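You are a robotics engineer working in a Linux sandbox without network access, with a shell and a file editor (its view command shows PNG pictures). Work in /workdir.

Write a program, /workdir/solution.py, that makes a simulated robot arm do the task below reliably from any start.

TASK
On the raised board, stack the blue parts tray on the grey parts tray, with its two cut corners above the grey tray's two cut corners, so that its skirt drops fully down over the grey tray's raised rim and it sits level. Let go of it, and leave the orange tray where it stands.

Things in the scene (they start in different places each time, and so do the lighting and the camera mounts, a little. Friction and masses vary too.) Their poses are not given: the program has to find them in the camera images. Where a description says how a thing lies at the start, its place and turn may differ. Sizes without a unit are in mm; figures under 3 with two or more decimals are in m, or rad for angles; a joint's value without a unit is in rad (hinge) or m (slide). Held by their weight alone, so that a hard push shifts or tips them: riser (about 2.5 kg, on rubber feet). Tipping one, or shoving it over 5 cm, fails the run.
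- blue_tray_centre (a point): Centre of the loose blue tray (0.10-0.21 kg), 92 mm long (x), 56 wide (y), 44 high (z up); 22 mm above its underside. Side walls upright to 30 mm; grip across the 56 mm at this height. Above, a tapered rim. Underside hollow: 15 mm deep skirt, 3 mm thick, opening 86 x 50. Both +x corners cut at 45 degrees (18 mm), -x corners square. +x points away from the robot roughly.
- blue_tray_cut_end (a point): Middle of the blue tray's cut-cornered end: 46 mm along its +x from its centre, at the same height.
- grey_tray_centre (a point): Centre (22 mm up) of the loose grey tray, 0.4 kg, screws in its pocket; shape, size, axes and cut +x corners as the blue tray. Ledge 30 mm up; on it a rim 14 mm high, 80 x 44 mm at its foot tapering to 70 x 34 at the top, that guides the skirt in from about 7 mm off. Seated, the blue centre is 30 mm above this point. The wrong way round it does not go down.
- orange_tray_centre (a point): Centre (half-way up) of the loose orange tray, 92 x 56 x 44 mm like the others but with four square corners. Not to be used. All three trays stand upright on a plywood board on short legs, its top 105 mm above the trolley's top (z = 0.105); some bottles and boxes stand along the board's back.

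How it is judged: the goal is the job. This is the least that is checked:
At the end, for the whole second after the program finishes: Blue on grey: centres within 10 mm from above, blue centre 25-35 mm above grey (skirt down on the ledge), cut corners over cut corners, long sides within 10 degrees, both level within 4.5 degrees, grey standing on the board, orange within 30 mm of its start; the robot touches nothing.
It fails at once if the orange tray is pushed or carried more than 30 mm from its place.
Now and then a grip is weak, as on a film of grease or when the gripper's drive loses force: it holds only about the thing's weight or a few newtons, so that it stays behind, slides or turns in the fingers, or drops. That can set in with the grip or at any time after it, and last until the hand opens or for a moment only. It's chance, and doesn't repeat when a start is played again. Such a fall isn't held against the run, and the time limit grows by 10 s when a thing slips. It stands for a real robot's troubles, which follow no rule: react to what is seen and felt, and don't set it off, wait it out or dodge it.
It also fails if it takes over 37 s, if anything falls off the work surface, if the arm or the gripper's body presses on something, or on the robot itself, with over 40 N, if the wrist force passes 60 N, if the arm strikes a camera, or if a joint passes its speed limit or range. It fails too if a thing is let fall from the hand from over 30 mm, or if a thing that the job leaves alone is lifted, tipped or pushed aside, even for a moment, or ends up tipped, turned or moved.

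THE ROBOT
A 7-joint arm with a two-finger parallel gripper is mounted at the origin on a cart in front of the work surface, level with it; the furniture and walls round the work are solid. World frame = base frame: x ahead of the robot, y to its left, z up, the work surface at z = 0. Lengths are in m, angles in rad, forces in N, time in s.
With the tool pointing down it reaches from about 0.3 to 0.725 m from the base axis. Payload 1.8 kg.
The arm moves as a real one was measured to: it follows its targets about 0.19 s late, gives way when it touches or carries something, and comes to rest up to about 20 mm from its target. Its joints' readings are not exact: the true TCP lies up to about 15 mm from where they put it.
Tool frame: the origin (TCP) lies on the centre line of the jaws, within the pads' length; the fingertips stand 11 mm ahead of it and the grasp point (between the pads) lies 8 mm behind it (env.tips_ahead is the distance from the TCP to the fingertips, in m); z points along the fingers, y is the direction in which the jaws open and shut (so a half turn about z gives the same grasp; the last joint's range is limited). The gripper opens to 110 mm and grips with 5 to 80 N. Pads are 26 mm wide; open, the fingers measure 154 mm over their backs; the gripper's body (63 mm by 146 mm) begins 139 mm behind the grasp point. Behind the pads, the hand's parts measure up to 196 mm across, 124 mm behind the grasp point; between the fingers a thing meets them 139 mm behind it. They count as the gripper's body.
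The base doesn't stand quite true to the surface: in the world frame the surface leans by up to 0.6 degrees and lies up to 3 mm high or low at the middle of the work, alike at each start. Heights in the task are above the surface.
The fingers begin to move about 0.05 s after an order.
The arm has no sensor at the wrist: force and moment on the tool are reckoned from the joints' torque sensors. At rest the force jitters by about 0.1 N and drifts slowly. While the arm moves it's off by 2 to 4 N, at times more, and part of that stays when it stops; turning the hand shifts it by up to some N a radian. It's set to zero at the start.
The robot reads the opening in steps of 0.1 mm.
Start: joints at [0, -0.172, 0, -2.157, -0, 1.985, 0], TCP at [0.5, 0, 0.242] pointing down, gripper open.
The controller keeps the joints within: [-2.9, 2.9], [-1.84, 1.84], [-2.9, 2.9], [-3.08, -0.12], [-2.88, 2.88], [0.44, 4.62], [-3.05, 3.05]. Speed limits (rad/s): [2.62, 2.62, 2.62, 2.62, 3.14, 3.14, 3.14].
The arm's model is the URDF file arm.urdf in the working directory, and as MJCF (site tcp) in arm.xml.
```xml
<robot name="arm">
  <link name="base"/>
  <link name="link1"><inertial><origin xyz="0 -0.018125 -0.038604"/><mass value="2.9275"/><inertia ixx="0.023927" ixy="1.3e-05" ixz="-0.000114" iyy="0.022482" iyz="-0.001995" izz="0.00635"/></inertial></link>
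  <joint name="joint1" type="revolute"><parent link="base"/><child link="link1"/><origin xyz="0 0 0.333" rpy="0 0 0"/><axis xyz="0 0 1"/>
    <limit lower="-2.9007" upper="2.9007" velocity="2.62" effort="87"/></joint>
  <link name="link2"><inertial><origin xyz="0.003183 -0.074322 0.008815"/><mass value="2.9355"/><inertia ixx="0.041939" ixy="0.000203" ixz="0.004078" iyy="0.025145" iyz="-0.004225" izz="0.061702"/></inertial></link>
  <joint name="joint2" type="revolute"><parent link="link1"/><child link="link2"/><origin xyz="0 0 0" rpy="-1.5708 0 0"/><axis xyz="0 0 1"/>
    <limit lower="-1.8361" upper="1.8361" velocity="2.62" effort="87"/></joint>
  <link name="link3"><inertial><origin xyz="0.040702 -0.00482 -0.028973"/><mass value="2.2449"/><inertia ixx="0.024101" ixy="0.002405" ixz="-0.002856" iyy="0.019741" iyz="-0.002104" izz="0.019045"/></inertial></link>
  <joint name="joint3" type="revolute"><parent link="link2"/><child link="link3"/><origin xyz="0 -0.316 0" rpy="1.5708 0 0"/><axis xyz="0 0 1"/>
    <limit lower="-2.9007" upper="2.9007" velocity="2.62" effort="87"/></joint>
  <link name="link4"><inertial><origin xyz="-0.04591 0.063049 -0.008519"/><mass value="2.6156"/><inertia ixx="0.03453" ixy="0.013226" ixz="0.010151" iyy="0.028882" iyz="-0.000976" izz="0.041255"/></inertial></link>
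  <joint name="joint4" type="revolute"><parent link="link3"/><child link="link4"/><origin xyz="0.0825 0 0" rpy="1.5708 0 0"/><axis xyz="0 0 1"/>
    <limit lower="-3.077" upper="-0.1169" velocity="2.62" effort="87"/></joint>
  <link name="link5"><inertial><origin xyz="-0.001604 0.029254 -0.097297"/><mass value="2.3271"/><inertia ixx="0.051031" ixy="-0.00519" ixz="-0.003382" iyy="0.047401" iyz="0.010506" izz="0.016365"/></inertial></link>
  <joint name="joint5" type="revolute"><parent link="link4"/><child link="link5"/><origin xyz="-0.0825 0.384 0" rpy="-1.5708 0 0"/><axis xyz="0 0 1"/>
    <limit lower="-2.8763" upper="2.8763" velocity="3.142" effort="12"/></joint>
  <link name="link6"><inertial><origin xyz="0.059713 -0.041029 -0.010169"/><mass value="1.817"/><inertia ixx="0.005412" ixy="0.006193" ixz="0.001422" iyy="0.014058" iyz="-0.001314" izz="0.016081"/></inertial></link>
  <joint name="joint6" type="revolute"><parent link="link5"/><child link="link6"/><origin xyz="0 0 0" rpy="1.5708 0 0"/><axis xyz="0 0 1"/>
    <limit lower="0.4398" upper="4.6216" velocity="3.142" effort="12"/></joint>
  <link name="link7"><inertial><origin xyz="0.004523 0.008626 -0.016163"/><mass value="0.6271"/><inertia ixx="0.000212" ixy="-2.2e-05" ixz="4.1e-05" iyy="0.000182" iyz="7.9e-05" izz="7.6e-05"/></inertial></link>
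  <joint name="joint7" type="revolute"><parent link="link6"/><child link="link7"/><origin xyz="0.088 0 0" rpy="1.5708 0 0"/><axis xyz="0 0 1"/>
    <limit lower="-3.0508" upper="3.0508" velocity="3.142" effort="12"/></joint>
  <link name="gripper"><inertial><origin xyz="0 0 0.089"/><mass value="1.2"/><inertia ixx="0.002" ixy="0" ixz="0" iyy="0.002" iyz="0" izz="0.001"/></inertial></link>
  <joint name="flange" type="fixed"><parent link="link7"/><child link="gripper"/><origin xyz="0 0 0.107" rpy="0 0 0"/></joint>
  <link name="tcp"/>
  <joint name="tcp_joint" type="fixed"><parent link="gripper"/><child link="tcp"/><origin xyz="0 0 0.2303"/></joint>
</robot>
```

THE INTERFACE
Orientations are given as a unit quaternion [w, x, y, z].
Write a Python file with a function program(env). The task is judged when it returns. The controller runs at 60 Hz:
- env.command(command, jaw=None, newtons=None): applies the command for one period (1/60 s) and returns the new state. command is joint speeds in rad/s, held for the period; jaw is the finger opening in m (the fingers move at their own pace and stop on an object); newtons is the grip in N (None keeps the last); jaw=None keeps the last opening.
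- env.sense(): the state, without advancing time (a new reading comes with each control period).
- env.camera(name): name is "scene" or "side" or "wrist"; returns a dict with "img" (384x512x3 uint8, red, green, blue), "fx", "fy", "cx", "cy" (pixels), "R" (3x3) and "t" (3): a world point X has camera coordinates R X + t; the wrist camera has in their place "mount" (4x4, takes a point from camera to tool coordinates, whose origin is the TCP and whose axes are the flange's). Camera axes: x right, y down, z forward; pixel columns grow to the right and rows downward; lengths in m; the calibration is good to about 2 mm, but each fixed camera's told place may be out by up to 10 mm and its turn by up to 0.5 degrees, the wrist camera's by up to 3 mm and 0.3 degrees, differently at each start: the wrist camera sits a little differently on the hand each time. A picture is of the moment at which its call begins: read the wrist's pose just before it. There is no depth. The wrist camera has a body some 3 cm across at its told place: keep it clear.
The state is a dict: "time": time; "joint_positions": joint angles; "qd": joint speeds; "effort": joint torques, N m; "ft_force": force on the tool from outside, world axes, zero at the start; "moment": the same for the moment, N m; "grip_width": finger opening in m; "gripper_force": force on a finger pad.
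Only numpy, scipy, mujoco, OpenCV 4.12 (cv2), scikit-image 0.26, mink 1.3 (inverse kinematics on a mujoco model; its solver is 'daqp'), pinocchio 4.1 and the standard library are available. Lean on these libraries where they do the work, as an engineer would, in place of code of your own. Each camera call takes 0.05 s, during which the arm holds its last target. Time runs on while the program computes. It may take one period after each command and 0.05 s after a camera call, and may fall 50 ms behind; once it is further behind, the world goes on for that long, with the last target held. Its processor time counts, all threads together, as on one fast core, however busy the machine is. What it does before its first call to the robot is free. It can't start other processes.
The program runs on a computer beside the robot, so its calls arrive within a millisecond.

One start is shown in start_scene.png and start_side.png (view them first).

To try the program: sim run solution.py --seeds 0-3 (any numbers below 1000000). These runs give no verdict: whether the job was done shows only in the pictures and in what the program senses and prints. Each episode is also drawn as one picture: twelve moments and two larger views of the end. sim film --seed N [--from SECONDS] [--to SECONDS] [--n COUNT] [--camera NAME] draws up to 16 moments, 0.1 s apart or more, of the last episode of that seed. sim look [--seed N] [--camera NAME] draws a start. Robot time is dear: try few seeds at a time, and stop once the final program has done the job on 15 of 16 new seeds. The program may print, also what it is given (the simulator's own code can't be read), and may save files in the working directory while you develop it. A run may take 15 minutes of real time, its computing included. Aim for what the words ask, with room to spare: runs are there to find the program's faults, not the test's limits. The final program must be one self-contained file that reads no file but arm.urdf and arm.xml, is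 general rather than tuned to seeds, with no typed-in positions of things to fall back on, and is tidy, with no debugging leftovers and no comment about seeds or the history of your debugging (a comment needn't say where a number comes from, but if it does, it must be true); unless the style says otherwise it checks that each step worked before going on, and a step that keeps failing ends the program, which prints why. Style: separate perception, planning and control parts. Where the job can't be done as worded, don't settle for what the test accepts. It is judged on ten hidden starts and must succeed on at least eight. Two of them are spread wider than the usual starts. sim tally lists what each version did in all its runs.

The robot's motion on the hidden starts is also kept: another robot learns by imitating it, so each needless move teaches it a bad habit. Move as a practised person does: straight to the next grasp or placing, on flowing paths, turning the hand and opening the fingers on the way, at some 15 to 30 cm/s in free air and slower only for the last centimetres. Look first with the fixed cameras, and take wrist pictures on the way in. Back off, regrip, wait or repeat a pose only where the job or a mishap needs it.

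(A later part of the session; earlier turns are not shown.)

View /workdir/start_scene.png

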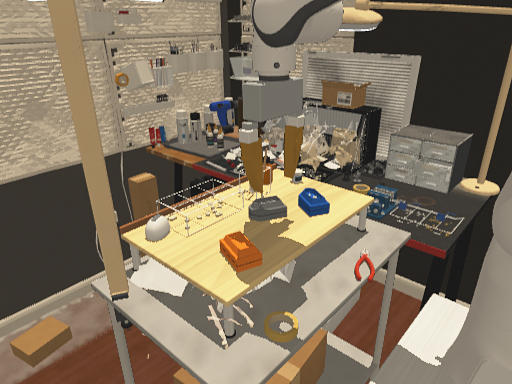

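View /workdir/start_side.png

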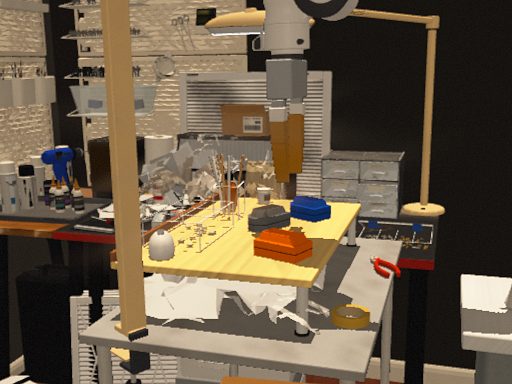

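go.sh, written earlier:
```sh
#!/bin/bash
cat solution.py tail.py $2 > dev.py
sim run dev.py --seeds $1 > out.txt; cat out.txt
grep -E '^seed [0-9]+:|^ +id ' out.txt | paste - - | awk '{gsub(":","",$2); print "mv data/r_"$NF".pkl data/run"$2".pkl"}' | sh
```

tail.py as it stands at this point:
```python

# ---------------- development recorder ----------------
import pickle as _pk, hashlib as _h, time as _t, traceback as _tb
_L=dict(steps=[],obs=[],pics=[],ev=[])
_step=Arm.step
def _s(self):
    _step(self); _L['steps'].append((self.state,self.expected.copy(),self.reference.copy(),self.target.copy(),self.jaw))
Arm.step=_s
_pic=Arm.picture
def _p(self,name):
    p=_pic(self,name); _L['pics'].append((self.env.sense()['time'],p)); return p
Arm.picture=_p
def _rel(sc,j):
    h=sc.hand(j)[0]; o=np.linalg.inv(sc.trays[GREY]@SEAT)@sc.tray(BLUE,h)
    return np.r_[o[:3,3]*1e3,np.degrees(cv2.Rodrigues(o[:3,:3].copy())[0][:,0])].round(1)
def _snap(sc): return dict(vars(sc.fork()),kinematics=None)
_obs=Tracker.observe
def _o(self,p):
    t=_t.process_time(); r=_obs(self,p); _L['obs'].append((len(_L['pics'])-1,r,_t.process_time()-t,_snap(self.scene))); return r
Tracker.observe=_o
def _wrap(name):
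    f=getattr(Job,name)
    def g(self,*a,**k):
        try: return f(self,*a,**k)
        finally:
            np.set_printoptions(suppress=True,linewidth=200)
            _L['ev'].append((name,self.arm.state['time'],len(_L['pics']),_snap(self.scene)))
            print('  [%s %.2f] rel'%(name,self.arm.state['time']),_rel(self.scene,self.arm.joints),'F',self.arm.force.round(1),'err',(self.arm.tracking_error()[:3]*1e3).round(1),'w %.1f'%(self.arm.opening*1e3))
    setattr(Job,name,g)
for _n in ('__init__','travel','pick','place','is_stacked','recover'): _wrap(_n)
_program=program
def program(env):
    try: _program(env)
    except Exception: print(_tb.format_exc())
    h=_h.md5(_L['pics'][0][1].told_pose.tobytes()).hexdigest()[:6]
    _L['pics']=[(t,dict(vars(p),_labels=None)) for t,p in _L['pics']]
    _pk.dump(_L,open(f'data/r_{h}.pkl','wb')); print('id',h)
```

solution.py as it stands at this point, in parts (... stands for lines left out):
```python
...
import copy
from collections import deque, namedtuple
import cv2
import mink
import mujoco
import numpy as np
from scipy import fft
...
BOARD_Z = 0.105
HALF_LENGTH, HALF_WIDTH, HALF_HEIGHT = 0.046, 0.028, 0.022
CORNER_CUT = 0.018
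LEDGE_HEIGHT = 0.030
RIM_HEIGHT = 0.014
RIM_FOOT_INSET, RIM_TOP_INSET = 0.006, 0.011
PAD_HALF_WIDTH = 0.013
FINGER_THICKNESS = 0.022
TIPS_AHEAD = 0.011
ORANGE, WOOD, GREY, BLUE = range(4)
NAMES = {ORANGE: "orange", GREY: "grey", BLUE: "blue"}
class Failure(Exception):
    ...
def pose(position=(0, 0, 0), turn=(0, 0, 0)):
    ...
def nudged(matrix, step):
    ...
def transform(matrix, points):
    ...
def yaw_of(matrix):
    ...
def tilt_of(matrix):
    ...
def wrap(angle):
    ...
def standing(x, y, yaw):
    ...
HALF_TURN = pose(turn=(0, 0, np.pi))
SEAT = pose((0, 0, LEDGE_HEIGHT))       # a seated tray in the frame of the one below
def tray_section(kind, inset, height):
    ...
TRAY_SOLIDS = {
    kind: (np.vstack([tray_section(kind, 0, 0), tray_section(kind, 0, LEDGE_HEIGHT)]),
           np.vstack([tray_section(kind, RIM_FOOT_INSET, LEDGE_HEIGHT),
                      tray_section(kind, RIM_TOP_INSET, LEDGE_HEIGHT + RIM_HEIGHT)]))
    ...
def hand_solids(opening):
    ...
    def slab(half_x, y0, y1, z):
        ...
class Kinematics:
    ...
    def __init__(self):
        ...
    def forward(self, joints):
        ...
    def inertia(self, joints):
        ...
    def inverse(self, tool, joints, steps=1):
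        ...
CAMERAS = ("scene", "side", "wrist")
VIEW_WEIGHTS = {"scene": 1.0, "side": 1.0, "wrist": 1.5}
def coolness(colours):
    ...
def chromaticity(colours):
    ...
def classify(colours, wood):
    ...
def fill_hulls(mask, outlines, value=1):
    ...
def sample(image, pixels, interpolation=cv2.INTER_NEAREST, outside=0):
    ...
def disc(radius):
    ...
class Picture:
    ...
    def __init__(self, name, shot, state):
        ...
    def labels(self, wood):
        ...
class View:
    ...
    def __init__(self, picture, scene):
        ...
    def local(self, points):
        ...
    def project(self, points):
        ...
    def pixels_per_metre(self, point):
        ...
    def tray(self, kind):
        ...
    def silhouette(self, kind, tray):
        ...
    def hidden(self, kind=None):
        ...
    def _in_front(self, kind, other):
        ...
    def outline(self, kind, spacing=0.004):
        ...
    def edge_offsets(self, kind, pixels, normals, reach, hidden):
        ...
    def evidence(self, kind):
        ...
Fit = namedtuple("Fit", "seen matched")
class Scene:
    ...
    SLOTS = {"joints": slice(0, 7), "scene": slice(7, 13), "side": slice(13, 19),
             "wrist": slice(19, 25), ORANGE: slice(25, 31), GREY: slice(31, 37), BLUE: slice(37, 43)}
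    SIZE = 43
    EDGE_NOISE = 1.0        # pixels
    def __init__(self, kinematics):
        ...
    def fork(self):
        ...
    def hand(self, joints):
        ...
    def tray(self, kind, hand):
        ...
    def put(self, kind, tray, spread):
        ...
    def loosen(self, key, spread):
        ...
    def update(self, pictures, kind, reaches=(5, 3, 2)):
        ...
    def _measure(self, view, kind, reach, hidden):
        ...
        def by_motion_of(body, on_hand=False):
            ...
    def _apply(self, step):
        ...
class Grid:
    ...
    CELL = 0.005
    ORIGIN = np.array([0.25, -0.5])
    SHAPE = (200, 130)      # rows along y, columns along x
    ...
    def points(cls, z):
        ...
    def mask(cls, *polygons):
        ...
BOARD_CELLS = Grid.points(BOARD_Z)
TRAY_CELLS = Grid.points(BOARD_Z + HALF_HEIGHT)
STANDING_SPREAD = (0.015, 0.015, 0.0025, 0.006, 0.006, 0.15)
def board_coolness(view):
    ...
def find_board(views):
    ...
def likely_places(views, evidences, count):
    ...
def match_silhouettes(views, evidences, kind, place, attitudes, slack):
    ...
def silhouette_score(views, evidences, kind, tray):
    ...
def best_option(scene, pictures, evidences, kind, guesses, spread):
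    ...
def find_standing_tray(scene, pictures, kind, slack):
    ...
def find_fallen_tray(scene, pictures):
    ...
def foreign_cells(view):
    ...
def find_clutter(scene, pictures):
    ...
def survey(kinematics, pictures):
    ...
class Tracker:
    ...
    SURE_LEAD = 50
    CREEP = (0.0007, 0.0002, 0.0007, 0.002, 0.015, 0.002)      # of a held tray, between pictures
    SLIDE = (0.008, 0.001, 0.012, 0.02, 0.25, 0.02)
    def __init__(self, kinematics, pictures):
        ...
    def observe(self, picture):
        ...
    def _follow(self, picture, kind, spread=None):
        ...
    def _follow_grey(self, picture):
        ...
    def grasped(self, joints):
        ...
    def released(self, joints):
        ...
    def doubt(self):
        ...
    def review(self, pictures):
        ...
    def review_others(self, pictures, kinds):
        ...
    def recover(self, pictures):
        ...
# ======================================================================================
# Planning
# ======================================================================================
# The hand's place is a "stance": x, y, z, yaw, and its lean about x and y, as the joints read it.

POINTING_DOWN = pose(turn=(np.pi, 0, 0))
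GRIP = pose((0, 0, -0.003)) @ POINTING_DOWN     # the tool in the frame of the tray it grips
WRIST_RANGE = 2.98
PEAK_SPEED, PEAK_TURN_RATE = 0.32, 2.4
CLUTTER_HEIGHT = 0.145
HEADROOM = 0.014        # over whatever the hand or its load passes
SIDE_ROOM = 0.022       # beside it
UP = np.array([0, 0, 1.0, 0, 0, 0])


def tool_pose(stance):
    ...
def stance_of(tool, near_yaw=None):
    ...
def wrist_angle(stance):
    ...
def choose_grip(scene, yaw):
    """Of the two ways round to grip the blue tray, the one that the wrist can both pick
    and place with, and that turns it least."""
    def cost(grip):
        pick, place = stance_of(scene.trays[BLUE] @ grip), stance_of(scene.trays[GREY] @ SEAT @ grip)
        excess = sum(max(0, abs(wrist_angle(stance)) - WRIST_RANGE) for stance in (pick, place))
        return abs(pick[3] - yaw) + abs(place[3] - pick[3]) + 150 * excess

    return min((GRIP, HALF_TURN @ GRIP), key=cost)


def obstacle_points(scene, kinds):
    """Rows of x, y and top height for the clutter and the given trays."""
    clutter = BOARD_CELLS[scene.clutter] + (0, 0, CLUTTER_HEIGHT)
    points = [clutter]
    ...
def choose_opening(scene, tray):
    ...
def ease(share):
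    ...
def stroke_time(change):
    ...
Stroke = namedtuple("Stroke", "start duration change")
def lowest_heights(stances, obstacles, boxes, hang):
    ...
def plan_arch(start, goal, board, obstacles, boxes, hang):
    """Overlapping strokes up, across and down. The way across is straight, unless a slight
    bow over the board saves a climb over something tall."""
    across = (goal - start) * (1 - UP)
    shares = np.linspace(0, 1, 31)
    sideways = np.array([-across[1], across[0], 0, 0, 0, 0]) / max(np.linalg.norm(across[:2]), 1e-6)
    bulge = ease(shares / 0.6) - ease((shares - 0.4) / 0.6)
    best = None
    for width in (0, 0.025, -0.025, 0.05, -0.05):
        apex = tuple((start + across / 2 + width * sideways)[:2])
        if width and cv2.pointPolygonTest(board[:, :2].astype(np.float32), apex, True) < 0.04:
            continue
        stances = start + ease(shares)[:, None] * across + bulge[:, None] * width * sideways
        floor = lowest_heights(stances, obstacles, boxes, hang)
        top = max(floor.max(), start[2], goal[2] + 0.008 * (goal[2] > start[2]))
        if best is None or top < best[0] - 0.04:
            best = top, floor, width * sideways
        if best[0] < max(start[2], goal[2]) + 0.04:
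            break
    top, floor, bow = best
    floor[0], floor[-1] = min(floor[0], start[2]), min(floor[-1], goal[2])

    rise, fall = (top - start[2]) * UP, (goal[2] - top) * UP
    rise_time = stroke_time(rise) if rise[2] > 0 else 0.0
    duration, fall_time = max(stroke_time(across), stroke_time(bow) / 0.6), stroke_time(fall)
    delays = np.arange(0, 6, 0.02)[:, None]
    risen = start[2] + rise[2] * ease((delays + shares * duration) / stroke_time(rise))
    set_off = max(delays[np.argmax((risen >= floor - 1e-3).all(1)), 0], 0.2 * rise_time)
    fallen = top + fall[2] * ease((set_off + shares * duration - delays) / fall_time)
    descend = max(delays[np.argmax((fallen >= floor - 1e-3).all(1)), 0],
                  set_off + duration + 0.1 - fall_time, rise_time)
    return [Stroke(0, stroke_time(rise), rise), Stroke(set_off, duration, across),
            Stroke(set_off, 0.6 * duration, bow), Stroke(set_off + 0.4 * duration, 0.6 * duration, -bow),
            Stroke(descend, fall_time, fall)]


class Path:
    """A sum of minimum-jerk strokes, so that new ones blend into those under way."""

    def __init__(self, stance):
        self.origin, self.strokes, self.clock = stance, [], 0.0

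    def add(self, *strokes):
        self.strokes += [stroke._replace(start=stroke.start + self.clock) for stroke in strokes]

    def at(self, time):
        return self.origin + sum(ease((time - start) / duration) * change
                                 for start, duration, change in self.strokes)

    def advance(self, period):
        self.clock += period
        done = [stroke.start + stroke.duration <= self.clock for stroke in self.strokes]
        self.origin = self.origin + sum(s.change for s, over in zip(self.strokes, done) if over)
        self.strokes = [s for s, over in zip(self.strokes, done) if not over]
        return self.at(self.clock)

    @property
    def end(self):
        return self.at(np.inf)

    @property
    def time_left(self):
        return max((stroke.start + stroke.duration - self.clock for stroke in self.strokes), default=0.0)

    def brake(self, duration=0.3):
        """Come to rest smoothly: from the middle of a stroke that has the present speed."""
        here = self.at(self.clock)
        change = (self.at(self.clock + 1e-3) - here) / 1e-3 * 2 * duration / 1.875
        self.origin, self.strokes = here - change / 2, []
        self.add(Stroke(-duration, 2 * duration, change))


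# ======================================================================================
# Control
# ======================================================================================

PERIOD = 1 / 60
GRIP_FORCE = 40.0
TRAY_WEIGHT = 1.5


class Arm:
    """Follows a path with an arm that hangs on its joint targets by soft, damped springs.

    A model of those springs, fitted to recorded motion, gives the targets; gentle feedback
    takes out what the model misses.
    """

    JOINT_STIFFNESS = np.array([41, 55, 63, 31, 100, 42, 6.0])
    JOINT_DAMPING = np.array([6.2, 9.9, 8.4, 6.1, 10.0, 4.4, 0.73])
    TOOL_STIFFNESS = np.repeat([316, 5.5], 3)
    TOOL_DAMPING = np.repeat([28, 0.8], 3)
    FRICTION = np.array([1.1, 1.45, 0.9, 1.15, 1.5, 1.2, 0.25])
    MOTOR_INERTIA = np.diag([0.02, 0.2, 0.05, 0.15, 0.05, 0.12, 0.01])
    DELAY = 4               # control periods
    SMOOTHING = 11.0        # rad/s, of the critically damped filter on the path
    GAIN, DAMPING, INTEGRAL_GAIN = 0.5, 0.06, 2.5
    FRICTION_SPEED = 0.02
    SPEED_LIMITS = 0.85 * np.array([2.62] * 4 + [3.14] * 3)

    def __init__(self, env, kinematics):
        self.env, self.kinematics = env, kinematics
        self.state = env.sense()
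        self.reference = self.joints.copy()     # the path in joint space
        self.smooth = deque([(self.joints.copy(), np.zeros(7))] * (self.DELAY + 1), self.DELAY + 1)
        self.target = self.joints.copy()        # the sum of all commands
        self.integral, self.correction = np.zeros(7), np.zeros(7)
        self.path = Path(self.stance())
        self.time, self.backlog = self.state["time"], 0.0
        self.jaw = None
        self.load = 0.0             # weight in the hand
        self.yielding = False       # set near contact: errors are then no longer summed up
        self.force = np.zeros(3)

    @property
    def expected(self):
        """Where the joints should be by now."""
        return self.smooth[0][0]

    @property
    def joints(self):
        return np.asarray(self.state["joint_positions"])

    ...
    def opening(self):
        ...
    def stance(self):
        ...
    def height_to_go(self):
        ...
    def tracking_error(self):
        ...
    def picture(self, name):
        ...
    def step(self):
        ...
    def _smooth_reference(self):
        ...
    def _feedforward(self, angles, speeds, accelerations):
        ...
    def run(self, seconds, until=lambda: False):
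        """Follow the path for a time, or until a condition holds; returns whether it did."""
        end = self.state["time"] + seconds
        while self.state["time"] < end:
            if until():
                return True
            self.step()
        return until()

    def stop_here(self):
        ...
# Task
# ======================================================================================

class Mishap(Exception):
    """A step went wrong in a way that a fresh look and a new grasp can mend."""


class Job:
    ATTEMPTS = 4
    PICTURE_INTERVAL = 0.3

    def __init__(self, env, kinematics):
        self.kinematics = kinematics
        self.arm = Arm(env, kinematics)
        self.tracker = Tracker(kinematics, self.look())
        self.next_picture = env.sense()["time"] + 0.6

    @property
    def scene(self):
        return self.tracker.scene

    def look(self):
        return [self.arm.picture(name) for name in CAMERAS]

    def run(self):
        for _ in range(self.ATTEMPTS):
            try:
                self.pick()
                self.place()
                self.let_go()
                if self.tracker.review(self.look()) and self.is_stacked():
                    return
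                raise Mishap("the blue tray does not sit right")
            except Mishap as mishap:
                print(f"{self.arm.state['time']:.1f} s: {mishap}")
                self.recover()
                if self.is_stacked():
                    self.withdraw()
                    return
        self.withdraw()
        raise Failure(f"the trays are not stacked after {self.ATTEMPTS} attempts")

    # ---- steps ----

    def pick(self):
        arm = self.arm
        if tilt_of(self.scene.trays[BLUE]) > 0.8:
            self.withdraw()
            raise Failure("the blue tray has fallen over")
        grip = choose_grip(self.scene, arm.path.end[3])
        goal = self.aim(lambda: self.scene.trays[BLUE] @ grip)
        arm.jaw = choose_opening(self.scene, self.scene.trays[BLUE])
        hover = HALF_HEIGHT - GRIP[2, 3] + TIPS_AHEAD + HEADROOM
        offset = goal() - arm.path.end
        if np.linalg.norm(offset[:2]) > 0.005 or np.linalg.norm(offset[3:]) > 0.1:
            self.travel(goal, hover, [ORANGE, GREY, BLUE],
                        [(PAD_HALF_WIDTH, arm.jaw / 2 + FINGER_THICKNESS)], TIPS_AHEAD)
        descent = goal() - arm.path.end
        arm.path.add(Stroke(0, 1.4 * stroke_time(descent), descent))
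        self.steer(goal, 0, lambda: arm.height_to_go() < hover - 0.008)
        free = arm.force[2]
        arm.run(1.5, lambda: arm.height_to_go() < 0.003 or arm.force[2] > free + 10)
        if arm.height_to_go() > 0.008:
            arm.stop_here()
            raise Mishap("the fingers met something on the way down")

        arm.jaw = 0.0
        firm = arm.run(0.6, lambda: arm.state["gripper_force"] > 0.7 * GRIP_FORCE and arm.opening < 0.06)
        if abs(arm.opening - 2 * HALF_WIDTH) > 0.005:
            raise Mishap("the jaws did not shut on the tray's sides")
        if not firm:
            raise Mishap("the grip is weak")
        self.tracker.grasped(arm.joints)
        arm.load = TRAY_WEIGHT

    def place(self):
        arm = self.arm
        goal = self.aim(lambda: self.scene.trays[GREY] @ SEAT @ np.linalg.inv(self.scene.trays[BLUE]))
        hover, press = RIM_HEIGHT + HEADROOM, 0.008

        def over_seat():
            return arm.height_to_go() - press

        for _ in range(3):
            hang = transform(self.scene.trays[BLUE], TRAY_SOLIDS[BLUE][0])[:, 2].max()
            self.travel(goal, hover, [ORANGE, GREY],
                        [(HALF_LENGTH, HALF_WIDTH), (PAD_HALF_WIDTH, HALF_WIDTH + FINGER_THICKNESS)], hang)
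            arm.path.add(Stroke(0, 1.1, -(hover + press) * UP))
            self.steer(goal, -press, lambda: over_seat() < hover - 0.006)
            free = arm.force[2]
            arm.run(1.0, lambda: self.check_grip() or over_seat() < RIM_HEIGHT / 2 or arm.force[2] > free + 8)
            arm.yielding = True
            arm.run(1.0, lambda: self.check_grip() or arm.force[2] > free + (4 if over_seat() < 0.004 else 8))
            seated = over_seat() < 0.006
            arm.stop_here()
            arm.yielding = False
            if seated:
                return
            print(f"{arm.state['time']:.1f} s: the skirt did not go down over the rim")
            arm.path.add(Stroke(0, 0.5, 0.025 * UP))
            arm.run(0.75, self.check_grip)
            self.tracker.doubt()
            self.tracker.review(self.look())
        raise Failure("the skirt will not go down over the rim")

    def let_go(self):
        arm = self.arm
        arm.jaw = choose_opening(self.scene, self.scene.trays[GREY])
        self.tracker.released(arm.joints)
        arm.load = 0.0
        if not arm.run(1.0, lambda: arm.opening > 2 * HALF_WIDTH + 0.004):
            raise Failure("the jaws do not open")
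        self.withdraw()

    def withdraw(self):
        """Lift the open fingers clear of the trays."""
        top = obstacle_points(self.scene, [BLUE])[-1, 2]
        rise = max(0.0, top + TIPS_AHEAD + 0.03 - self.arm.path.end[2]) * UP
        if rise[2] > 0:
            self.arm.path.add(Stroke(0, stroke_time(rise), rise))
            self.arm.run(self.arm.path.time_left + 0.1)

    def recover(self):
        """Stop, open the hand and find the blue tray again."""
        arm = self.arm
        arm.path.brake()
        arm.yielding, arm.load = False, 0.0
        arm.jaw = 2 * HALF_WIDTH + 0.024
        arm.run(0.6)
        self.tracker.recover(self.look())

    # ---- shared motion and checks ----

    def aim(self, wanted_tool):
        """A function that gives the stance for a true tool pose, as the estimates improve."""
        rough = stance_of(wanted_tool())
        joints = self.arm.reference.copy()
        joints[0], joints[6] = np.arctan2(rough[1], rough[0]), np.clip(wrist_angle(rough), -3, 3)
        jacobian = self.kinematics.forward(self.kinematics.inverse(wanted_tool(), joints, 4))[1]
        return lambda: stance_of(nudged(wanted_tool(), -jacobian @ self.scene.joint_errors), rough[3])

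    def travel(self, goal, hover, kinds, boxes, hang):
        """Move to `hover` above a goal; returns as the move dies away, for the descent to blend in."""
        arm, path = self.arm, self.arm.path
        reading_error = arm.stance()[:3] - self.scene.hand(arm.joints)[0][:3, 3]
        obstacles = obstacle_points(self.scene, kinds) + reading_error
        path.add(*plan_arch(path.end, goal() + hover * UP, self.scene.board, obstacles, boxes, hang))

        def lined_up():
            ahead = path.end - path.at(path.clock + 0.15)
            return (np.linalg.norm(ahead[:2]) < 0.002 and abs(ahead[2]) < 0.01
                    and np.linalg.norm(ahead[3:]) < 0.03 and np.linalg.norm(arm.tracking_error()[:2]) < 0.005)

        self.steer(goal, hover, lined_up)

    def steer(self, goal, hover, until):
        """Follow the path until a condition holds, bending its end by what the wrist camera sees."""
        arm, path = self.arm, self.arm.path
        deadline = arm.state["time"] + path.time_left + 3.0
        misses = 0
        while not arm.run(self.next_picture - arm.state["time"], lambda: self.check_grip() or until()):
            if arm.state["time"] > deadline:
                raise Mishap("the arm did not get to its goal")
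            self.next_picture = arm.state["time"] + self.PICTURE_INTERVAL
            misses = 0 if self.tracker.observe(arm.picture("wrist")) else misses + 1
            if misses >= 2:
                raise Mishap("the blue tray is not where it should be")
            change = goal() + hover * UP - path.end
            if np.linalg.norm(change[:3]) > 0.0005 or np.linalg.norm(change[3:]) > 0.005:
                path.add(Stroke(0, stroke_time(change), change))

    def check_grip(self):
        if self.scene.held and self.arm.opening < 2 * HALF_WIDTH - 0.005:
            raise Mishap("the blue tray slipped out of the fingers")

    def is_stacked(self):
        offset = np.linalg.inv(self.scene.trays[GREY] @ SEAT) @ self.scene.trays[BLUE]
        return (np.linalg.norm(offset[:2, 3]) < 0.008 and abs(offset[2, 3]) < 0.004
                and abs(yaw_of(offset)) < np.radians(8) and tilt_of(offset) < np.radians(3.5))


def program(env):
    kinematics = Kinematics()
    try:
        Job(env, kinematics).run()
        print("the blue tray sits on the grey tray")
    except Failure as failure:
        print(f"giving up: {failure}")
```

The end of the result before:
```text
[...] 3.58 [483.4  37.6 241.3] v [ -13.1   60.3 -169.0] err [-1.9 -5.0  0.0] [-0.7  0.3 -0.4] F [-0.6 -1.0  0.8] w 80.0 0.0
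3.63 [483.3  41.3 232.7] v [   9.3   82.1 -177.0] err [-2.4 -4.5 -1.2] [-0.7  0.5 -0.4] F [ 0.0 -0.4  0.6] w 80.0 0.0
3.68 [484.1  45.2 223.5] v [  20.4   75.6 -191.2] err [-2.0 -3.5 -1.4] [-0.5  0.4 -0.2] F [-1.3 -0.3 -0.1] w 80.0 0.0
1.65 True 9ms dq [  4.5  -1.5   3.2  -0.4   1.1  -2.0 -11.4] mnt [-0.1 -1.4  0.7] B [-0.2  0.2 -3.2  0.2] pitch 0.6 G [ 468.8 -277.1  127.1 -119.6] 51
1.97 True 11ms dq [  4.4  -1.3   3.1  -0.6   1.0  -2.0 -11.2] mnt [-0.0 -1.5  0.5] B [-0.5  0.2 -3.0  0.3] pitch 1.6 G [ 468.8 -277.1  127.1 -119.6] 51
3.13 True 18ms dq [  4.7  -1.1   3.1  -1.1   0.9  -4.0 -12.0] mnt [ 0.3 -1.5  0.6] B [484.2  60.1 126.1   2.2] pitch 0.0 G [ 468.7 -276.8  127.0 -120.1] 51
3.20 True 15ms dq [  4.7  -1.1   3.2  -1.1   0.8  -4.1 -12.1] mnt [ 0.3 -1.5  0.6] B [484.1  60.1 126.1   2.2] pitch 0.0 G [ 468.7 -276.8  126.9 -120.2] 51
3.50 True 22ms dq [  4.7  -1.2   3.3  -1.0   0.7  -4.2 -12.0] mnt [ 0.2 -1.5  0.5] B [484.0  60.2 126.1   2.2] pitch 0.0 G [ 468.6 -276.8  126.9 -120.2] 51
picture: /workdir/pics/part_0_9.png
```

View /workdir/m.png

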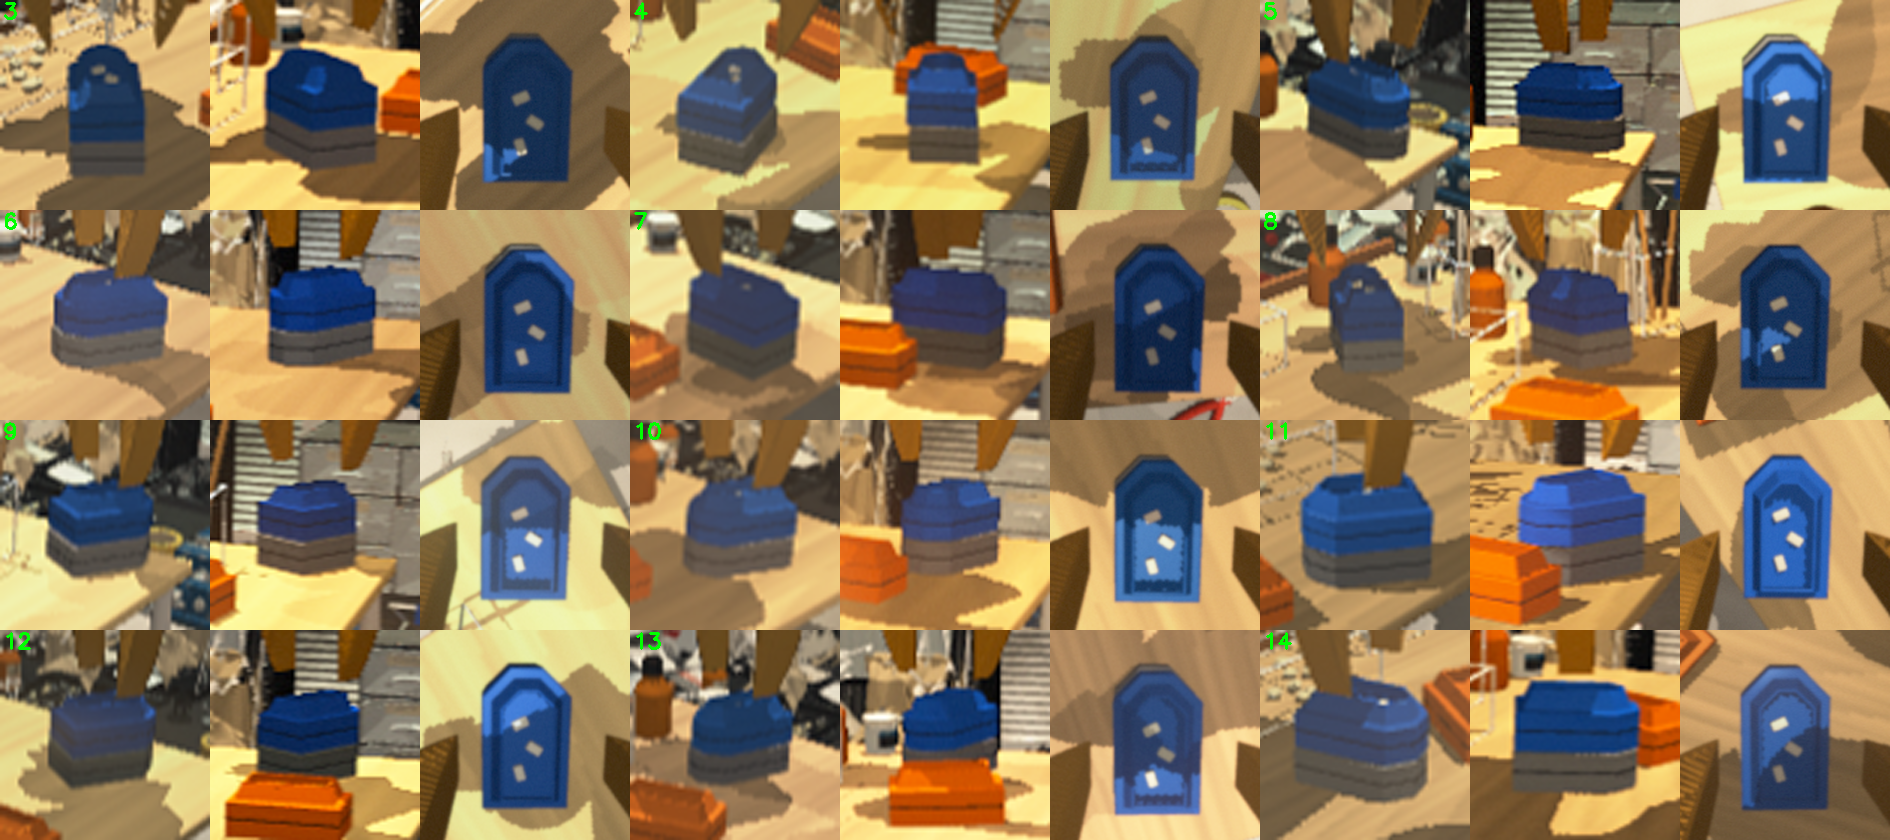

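```bash
cd /workdir; python - <<'E'
s=open('solution.py').read()
a=s.index('class Job:');b=s.index('def program(env)')
s=s[:a]+'''class Job:
    ATTEMPTS = 4
    PICTURE_INTERVAL = 0.3
    LOAD_BOXES = [(HALF_LENGTH, HALF_WIDTH), (PAD_HALF_WIDTH, HALF_WIDTH + FINGER_THICKNESS)]

    def __init__(self, env, kinematics):
        self.kinematics = kinematics
        self.arm = Arm(env, kinematics)
        self.tracker = Tracker(kinematics, self.look())
        self.next_picture = self.arm.now + 2 * self.PICTURE_INTERVAL
        self.picked_at = None

    @property
    def scene(self):
        return self.tracker.scene

    def run(self):
        for _ in range(self.ATTEMPTS):
            try:
                self.pick()
                self.place()
                self.let_go()
                if self.tracker.review(self.look()) and self.is_stacked():
                    return
                raise Mishap("the blue tray does not sit right")
            except Mishap as mishap:
                print(f"{self.arm.now:.1f} s: {mishap}")
                self.recover()
                if self.is_stacked():
                    self.withdraw()
                    return
        self.withdraw()
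        raise Failure(f"the trays are not stacked after {self.ATTEMPTS} attempts")

    # ---- steps ----

    def pick(self):
        arm = self.arm
        if tilt_of(self.scene.trays[BLUE]) > MAX_LEAN:
            self.withdraw()
            raise Failure("the blue tray has fallen over")
        grip = choose_grip(self.scene, arm.path.end[3])
        goal = self.aim(lambda: self.scene.trays[BLUE] @ grip)
        arm.jaw = choose_opening(self.scene, self.scene.trays[BLUE])
        hover = (HALF_HEIGHT - grip[2, 3] + TIPS_AHEAD + HEADROOM) * np.r_[self.scene.trays[BLUE][:3, 2], 0, 0, 0]
        offset = goal() - arm.path.end
        if np.linalg.norm(offset[:2]) > 0.005 or np.linalg.norm(offset[3:]) > 0.1:
            self.travel(goal, hover, [ORANGE, GREY, BLUE],
                        [(PAD_HALF_WIDTH, arm.jaw / 2 + FINGER_THICKNESS)], TIPS_AHEAD)
        descent = goal() - arm.path.end
        arm.path.add(Stroke(0, 1.4 * stroke_time(descent), descent))
        self.steer(goal, 0, lambda: arm.height_to_go() < hover[2] - 0.008)
        free = arm.force[2]
        arm.run(1.5, lambda: arm.height_to_go() < 0.003 or arm.force[2] > free + 10)
        if arm.height_to_go() > 0.008:
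            arm.stop_here()
            raise Mishap("the fingers met something on the way down")

        arm.jaw = 0.0
        firm = arm.run(0.6, lambda: arm.state["gripper_force"] > 0.7 * GRIP_FORCE and arm.opening < 0.06)
        if abs(arm.opening - 2 * HALF_WIDTH) > 0.005:
            raise Mishap("the jaws did not shut on the tray's sides")
        if not firm:
            raise Mishap("the grip is weak")
        self.tracker.grasped(arm.joints)
        self.picked_at = arm.path.end
        arm.load = TRAY_WEIGHT

    def place(self):
        arm = self.arm
        hover, press = RIM_HEIGHT + HEADROOM, 0.008

        def over_seat():
            return arm.height_to_go() - press

        def pushed_back(newtons):
            self.check_grip()
            return arm.force[2] > free + newtons

        for _ in range(2):
            goal = self.aim(lambda: self.scene.trays[GREY] @ SEAT @ np.linalg.inv(self.scene.trays[BLUE]))
            hang = transform(self.scene.trays[BLUE], TRAY_SOLIDS[BLUE][0])[:, 2].max()
            self.travel(goal, hover * UP, [ORANGE, GREY], self.LOAD_BOXES, hang)
            arm.path.add(Stroke(0, 1.1, -(hover + press) * UP))
            self.steer(goal, -press * UP, lambda: over_seat() < hover - 0.006)
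            free = arm.force[2]
            arm.run(1.0, lambda: pushed_back(8) or over_seat() < RIM_HEIGHT / 2)
            arm.yielding = True
            arm.run(1.0, lambda: pushed_back(4 if over_seat() < 0.004 else 8))
            seated = over_seat() < 0.006
            arm.stop_here()
            arm.yielding = False
            if seated:
                return
            print(f"{arm.now:.1f} s: the skirt did not go down over the rim")
            arm.path.add(Stroke(0, 0.5, 0.025 * UP))
            arm.run(0.75, self.check_grip)
            self.tracker.doubt()
            self.tracker.review(self.look())
        raise Mishap("the tray will not seat from this grasp")

    def let_go(self):
        arm = self.arm
        arm.jaw, arm.load = choose_opening(self.scene, self.scene.trays[GREY]), 0.0
        self.tracker.released(arm.joints)
        if not arm.run(1.0, lambda: arm.opening > 2 * HALF_WIDTH + 0.004):
            raise Failure("the jaws do not open")
        self.withdraw()

    def withdraw(self):
        """Draw the open fingers back until they are clear of the blue tray."""
        path = self.arm.path
        top = transform(self.scene.trays[BLUE], np.vstack(TRAY_SOLIDS[BLUE]))[:, 2].max()
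        rise = top + TIPS_AHEAD + 0.03 - path.end[2]
        if rise > 0:
            back = tool_pose(path.end)[:3, 2]
            change = np.r_[rise * back / back[2], 0, 0, 0]
            path.add(Stroke(0, stroke_time(change), change))
            self.arm.run(path.time_left + 0.15)

    def recover(self):
        """Stop, empty the hand and find the blue tray again."""
        arm = self.arm
        arm.path.brake()
        arm.yielding = False
        if self.scene.held and not arm.run(0.3, self.hand_is_empty):
            self.put_back()
        arm.jaw, arm.load = 2 * HALF_WIDTH + 0.024, 0.0
        arm.run(0.45)
        try:
            self.tracker.recover(self.look())
        except Failure:
            arm.path.add(Stroke(0, 0.7, 0.07 * UP))     # the fingers may be hiding it
            arm.run(0.9)
            self.tracker.recover(self.look())

    def put_back(self):
        """Set a badly held tray down where it came from."""
        arm, path = self.arm, self.arm.path
        hover = 0.045
        obstacles = obstacle_points(self.scene, [ORANGE, GREY])
        path.add(*plan_arch(path.end, self.picked_at + hover * UP, self.scene.board, obstacles,
                            self.LOAD_BOXES, TIPS_AHEAD + 2 * HALF_HEIGHT))
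        if not arm.run(path.time_left, self.hand_is_empty):
            path.add(Stroke(0, 1.3, -hover * UP))
            arm.run(0.3, self.hand_is_empty)
            free = arm.force[2]
            arm.run(1.3, lambda: self.hand_is_empty() or arm.force[2] > free + 5)
        if self.hand_is_empty():
            path.brake()
        else:
            arm.stop_here()

    # ---- shared motion and checks ----

    def look(self):
        return [self.arm.picture(name) for name in CAMERAS]

    def aim(self, wanted_tool):
        """A function that gives the stance for a true tool pose, as the estimates improve."""
        rough = stance_of(wanted_tool())
        joints = self.arm.reference.copy()
        joints[0], joints[6] = np.arctan2(rough[1], rough[0]), np.clip(wrist_angle(rough), -3, 3)
        jacobian = self.kinematics.forward(self.kinematics.inverse(wanted_tool(), joints, 4))[1]
        return lambda: stance_of(nudged(wanted_tool(), -jacobian @ self.scene.joint_errors), rough[3])

    def travel(self, goal, hover, kinds, boxes, hang):
        """Move to `hover` over a goal; returns as the move dies away, for the descent to blend in."""
        arm, path = self.arm, self.arm.path
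        reading_error = arm.stance()[:3] - self.scene.hand(arm.joints)[0][:3, 3]
        obstacles = obstacle_points(self.scene, kinds) + reading_error
        path.add(*plan_arch(path.end, goal() + hover, self.scene.board, obstacles, boxes, hang))

        def lined_up():
            ahead = path.end - path.at(path.clock + 0.1)
            return (np.linalg.norm(ahead[:2]) < 0.002 and abs(ahead[2]) < 0.012
                    and np.linalg.norm(ahead[3:]) < 0.03 and np.linalg.norm(arm.tracking_error()[:2]) < 0.005)

        self.steer(goal, hover, lined_up)

    def steer(self, goal, offset, until):
        """Follow the path until a condition holds, bending its end by what the wrist camera sees."""
        arm, path = self.arm, self.arm.path
        deadline = arm.now + path.time_left + 3.0
        misses = 0
        while not arm.run(max(self.next_picture - arm.now, 0.1), lambda: self.check_grip() or until()):
            if arm.now > deadline:
                raise Mishap("the arm did not get to its goal")
            self.next_picture = arm.now + self.PICTURE_INTERVAL
            misses = 0 if self.tracker.observe(arm.picture("wrist")) else misses + 1
            if misses >= 2:
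                raise Mishap("the blue tray is not where it should be")
            if self.scene.held and tilt_of(self.scene.trays[BLUE] @ POINTING_DOWN) > 0.45:
                raise Mishap("the blue tray has turned in the fingers")
            change = goal() + offset - path.end
            if np.linalg.norm(change[:3]) > 0.0005 or np.linalg.norm(change[3:]) > 0.005:
                path.add(Stroke(0, stroke_time(change), change))

    def check_grip(self):
        if self.scene.held and self.arm.opening < 2 * HALF_WIDTH - 0.005:
            raise Mishap("the blue tray slipped in the fingers")

    def hand_is_empty(self):
        return self.arm.opening < 0.025

    def is_stacked(self):
        offset = np.linalg.inv(self.scene.trays[GREY] @ SEAT) @ self.scene.trays[BLUE]
        return (np.linalg.norm(offset[:2, 3]) < 0.008 and abs(offset[2, 3]) < 0.004
                and abs(yaw_of(offset)) < np.radians(8) and tilt_of(offset) < np.radians(3.5))


'''+s[b:]
s=s.replace("WRIST_RANGE = 2.98\n","WRIST_RANGE = 2.98\nMAX_LEAN = 0.9\n")
s=s.replace('''    return min((GRIP, HALF_TURN @ GRIP), key=cost)
''','''    # A leaning tray is gripped higher up, to keep the lower finger off the board.
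    tips = [(x, y, GRIP[2, 3] - TIPS_AHEAD) for x in (-PAD_HALF_WIDTH, PAD_HALF_WIDTH)
            for y in (-HALF_WIDTH - 0.016, HALF_WIDTH + 0.016)]
    lowest = transform(scene.trays[BLUE], np.array(tips))[:, 2].min()
    grip = pose((0, 0, np.clip(BOARD_Z + 0.003 - lowest, 0, 0.012))) @ GRIP
    return min((grip, HALF_TURN @ grip), key=cost)
''')
s=s.replace('''    @property
    def joints(self):''','''    @property
    def now(self):
        return self.env.sense()["time"]

    @property
    def joints(self):''').replace('''end = self.state["time"] + seconds''','end = self.now + seconds')
s=s.replace("def brake(self, duration=0.3)","def brake(self, duration=0.25)")
open('solution.py','w').write(s)
E
cat > drop.py <<'E'

# ---------------- development: open the jaws for a moment part-way through the first carry ----------------
_prog2=program
class _Env:
    def __init__(s,e): s.e=e;s.t0=None;s.at=None;s.sense=e.sense;s.camera=e.camera
    def command(s,v,jaw=None,newtons=None):
        t=s.e.sense()['time']
        if s.t0 is None and jaw==0.0:
            s.t0=t;s.at=t+0.75+1.0*(int(_h.md5(_L['pics'][0][1].told_pose.tobytes()).hexdigest()[:4],16)/65535);print('drop at %.2f'%s.at)
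        if s.at and s.at<t<s.at+.14 and jaw==0.0: jaw=.060
        return s.e.command(v,jaw=jaw,newtons=newtons)
def program(env): _prog2(_Env(env))
E
sed -i "s/('__init__','travel','pick','place','is_stacked','recover')/('pick','place','is_stacked','put_back','recover')/" tail.py
./go.sh 15-20 drop.py | grep -v -E '__init__| id '
```

```text
seed 15: ran (14.44 s, 0.47 s of it while the program computed)
  peaks (forces smoothed over 0.04 s; joint_speed as a share of its limit): {'wrist_N': 19.62, 'joint_speed': 0.69}
  printed:
      [pick 1.18] rel [218.  -29.4 -29.6   0.3  -0.   93. ] F [-0.5  1.9  1.4] err [-1.3  1.8 -3. ] w 80.0
    1.2 s: the blue tray is not where it should be
      [recover 1.68] rel [218.  -29.1 -29.6   0.2   0.1  92.7] F [-1.3 -0.   1. ] err [ 0.2 -1.8 -0.6] w 80.0
      [is_stacked 1.68] rel [218.  -29.1 -29.6   0.2   0.1  92.7] F [-1.3 -0.   1. ] err [ 0.2 -1.8 -0.6] w 80.0
    drop at 4.60
      [pick 3.32] rel [218.7 -29.1 -29.4  -0.   -0.2  92.8] F [-0.   1.2  1.3] err [ 0.2 -0.5 -0. ] w 54.2
      [place 4.85] rel [ 9.7 -1.8 34.5 -0.2  0.2  6.3] F [ 0.5 -0.9  1.7] err [-0.6 -0.2  1.2] w 50.7
    4.8 s: the blue tray slipped in the fingers
      [put_back 7.63] rel [217.8 -29.5   7.4  -1.2   0.8  94.2] F [-2.1  1.1  5.3] err [-0.5  0.1  3. ] w 38.3
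      [recover 8.08] rel [216.  -17.7 -29.4  -0.3  -0.3  95.8] F [-1.1  0.1  0.7] err [ 1.9 -0.6 -0. ] w 80.0
      [is_stacked 8.08] rel [216.  -17.7 -29.4  -0.3  -0.3  95.8] F [-1.1  0.1  0.7] err [ 1.9 -0.6 -0. ] w 80.0
      [pick 9.96] rel [214.7 -17.8 -29.3  -0.3   0.2  95. ] F [-0.6  1.3  2.3] err [0.3 1.4 0.4] w 54.2
      [place 12.14] rel [ 0.6 -0.8  1.4 -0.1 -0.  -1.3] F [-2.8 -2.7  5.9] err [-0.8 -0.4  0.7] w 53.8
      [is_stacked 12.99] rel [-2.1  0.8  0.7  0.3  0.3 -1.3] F [-0.2 -1.4  1.3] err [ 0.1 -0.7  1.2] w 80.0
    the blue tray sits on the grey tray
seed 16: ran (14.19 s, 0.62 s of it while the program computed)
  peaks (forces smoothed over 0.04 s; joint_speed as a share of its limit): {'wrist_N': 14.23, 'joint_speed': 0.65}
  printed:
    drop at 3.01
      [pick 1.57] rel [-202.5   26.7  -31.7    0.    -0.   108.1] F [-1.6  0.6  1.4] err [ 0.2  0.4 -1. ] w 53.9
      [place 3.26] rel [-18.3   0.    5.4   1.8 -20.2  10.4] F [-2.3  0.8 -0. ] err [-2.  -0.3  0.7] w 50.7
    3.3 s: the blue tray slipped in the fingers
      [put_back 6.33] rel [-202.    19.   -31.    18.2  -12.5  108.9] F [-1.8 -1.4 11.7] err [-0.3  1.1  0. ] w 27.4
      [recover 6.78] rel [-186.3   -6.1  -31.    -0.1   -1.1  132. ] F [-0.2 -1.  -0.4] err [-1.   0.9 -3.7] w 80.0
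      [is_stacked 6.78] rel [-186.3   -6.1  -31.    -0.1   -1.1  132. ] F [-0.2 -1.  -0.4] err [-1.   0.9 -3.7] w 80.0
      [pick 8.78] rel [-187.9   -7.5  -31.    -0.    -0.8  132.1] F [ 0.7 -0.1  2.6] err [-0.6  1.9 -1.1] w 53.9
      [place 11.68] rel [ 2.2 -1.1  1.2 -0.2 -0.4 -0.4] F [-4.8  0.9  4.5] err [-1.4 -2.   0.9] w 53.9
      [is_stacked 12.55] rel [ 3.2  0.1 -0.   0.2  0.2  0.3] F [-2.7  1.9  0. ] err [-0.4 -1.2  1.3] w 80.0
    the blue tray sits on the grey tray
seed 17: ran (12.96 s, 0.44 s of it while the program computed)
  peaks (forces smoothed over 0.04 s; joint_speed as a share of its limit): {'wrist_N': 6.87, 'joint_speed': 0.7}
  printed:
    drop at 4.65
      [pick 3.15] rel [261.4   2.  -29.2   0.4  -0.1  82.3] F [-0.6  0.6  0.2] err [-0.2 -0.2  0.2] w 54.2
      [place 4.90] rel [169.9   5.4 136.6  -1.7  -0.8  53.4] F [1.6 0.  0.7] err [ 4.9 -0.2  6.9] w 50.7
    4.9 s: the blue tray slipped in the fingers
      [recover 5.43] rel [158.  -40.4 -30.   -1.   -1.3  71.2] F [ 1.2 -0.1  0.5] err [-6.9 -1.9 -6. ] w 79.9
      [is_stacked 5.43] rel [158.  -40.4 -30.   -1.   -1.3  71.2] F [ 1.2 -0.1  0.5] err [-6.9 -1.9 -6. ] w 79.9
      [pick 7.82] rel [157.6 -39.7 -30.1  -1.   -0.5  72.1] F [-0.9 -0.2  2.9] err [ 0.4  0.8 -0.1] w 54.2
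      [place 10.55] rel [-0.  -1.2  2.4 -0.1 -0.1 -1.3] F [ 0.5 -2.1  4.9] err [-0.9 -0.5 -0.8] w 54.0
      [is_stacked 11.42] rel [-0.7  0.1  1.1  0.7 -0.1 -1.3] F [ 1.4 -0.8 -0. ] err [ 0.1 -0.7  1.3] w 80.0
    the blue tray sits on the grey tray
seed 18: ran (11.03 s, 0.5 s of it while the program computed)
  peaks (forces smoothed over 0.04 s; joint_speed as a share of its limit): {'wrist_N': 6.69, 'joint_speed': 0.68}
  printed:
    drop at 3.23
      [pick 2.07] rel [142.9 160.7 -29.3   0.    0.3 156.6] F [-0.7 -0.7  0.8] err [ 0.2  0.7 -0.4] w 54.2
      [place 3.52] rel [70.  85.2 20.3 -1.1  0.7 90.8] F [ 1.1 -0.1 -0.3] err [ 0.6 -0.2  0.3] w 50.9
    3.5 s: the blue tray slipped in the fingers
      [recover 4.05] rel [ 92.8  83.7 -29.5  -0.2   0.4 104.7] F [ 1.9 -1.1 -0.3] err [-0.6 -0.8 -1.1] w 79.9
      [is_stacked 4.05] rel [ 92.8  83.7 -29.5  -0.2   0.4 104.7] F [ 1.9 -1.1 -0.3] err [-0.6 -0.8 -1.1] w 79.9
      [pick 6.19] rel [ 92.5  83.9 -29.5   0.3   0.8 106.3] F [ 0.9 -0.6  0.9] err [ 0.   0.1 -0.5] w 54.3
      [place 8.49] rel [ 0.7 -0.1 -1.  -0.1 -0.  -1.8] F [ 0.9 -0.6  5.4] err [-0.7 -0.1  0.2] w 54.2
      [is_stacked 9.34] rel [-0.9 -0.8 -0.1  0.  -0.3 -2.3] F [ 2.4 -1.6  0.4] err [ 0.1 -0.4  1.1] w 80.0
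    the blue tray sits on the grey tray
seed 19: ran (11.0 s, 0.33 s of it while the program computed)
  peaks (forces smoothed over 0.04 s; joint_speed as a share of its limit): {'wrist_N': 5.15, 'joint_speed': 0.36}
  printed:
    drop at 3.48
      [pick 2.60] rel [-342.1   72.   -29.2   -0.2    0.1  -96.5] F [-0.1  0.3 -1.1] err [-0.1 -0.3  0.1] w 54.3
      [place 3.75] rel [-248.    49.    33.8   -0.2   -0.   -70.2] F [ 0.4  0.5 -0.7] err [ 2.  -1.   2.5] w 50.9
    3.8 s: the blue tray slipped in the fingers
      [recover 4.28] rel [-253.5   70.1  -30.1   -0.5   -1.   -73.7] F [-0.2  0.6 -1.1] err [-4.7 -1.1 -2.6] w 79.9
      [is_stacked 4.28] rel [-253.5   70.1  -30.1   -0.5   -1.   -73.7] F [-0.2  0.6 -1.1] err [-4.7 -1.1 -2.6] w 79.9
      [pick 6.32] rel [-252.9   70.8  -31.    -3.1    5.   -74.9] F [-0.7  2.1  3.6] err [0.5 1.1 1.5] w 54.8
      [place 8.68] rel [-0.2  0.7  2.9  0.3  0.2  0.2] F [-2.   1.2  2.4] err [-0.7 -0.4 -0. ] w 54.6
      [is_stacked 9.55] rel [-0.2 -1.4 -0.4  1.3  0.1 -0.3] F [-0.3  0.9 -1.2] err [-0.3  0.7  1.2] w 80.0
    the blue tray sits on the grey tray
seed 20: ran (11.49 s, 0.26 s of it while the program computed)
  peaks (forces smoothed over 0.04 s; joint_speed as a share of its limit): {'wrist_N': 4.46, 'joint_speed': 0.67}
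  printed:
    drop at 3.28
      [pick 2.29] rel [  27.9  102.4  -28.6    0.1    0.9 -179.3] F [-2.1 -1.1  2.3] err [-0.  -0.4 -0.1] w 53.9
      [place 3.52] rel [ 18.9  80.9  37.9  -3.   -0.8 140.5] F [-0.3 -0.5  0.1] err [ 0.5 -0.6  1.8] w 50.5
    3.5 s: the blue tray slipped in the fingers
      [recover 4.06] rel [ 27.8  73.9 -28.6  -0.   -0.2 144.4] F [ 2.1 -0.1 -0. ] err [-2.6 -0.1 -1.4] w 79.9
      [is_stacked 4.06] rel [ 27.8  73.9 -28.6  -0.   -0.2 144.4] F [ 2.1 -0.1 -0. ] err [-2.6 -0.1 -1.4] w 79.9
      [pick 6.12] rel [ 27.6  73.4 -28.2  -0.8  -0.6 144.3] F [-0.3  0.7  1.6] err [1.6 1.2 1.1] w 53.9
      [place 9.18] rel [ 0.8  0.3  0.6 -0.1 -0.1 -1.3] F [ 1.3 -2.9  4.2] err [-0.4 -0.7  0.7] w 53.6
      [is_stacked 10.04] rel [ 0.   0.1  0.9  1.1  0.1 -1.6] F [ 3.3 -3.6  0.5] err [-0. -1.  1.] w 80.0
    the blue tray sits on the grey tray
seed 15 drawn, picture: /workdir/pics/film_41_15.png
seed 16 drawn, picture: /workdir/pics/film_41_16.png
seed 17 drawn, picture: /workdir/pics/film_41_17.png
seed 18 drawn, picture: /workdir/pics/film_41_18.png
seed 19 drawn, picture: /workdir/pics/film_41_19.png
seed 20 drawn, picture: /workdir/pics/film_41_20.png
6 run
```

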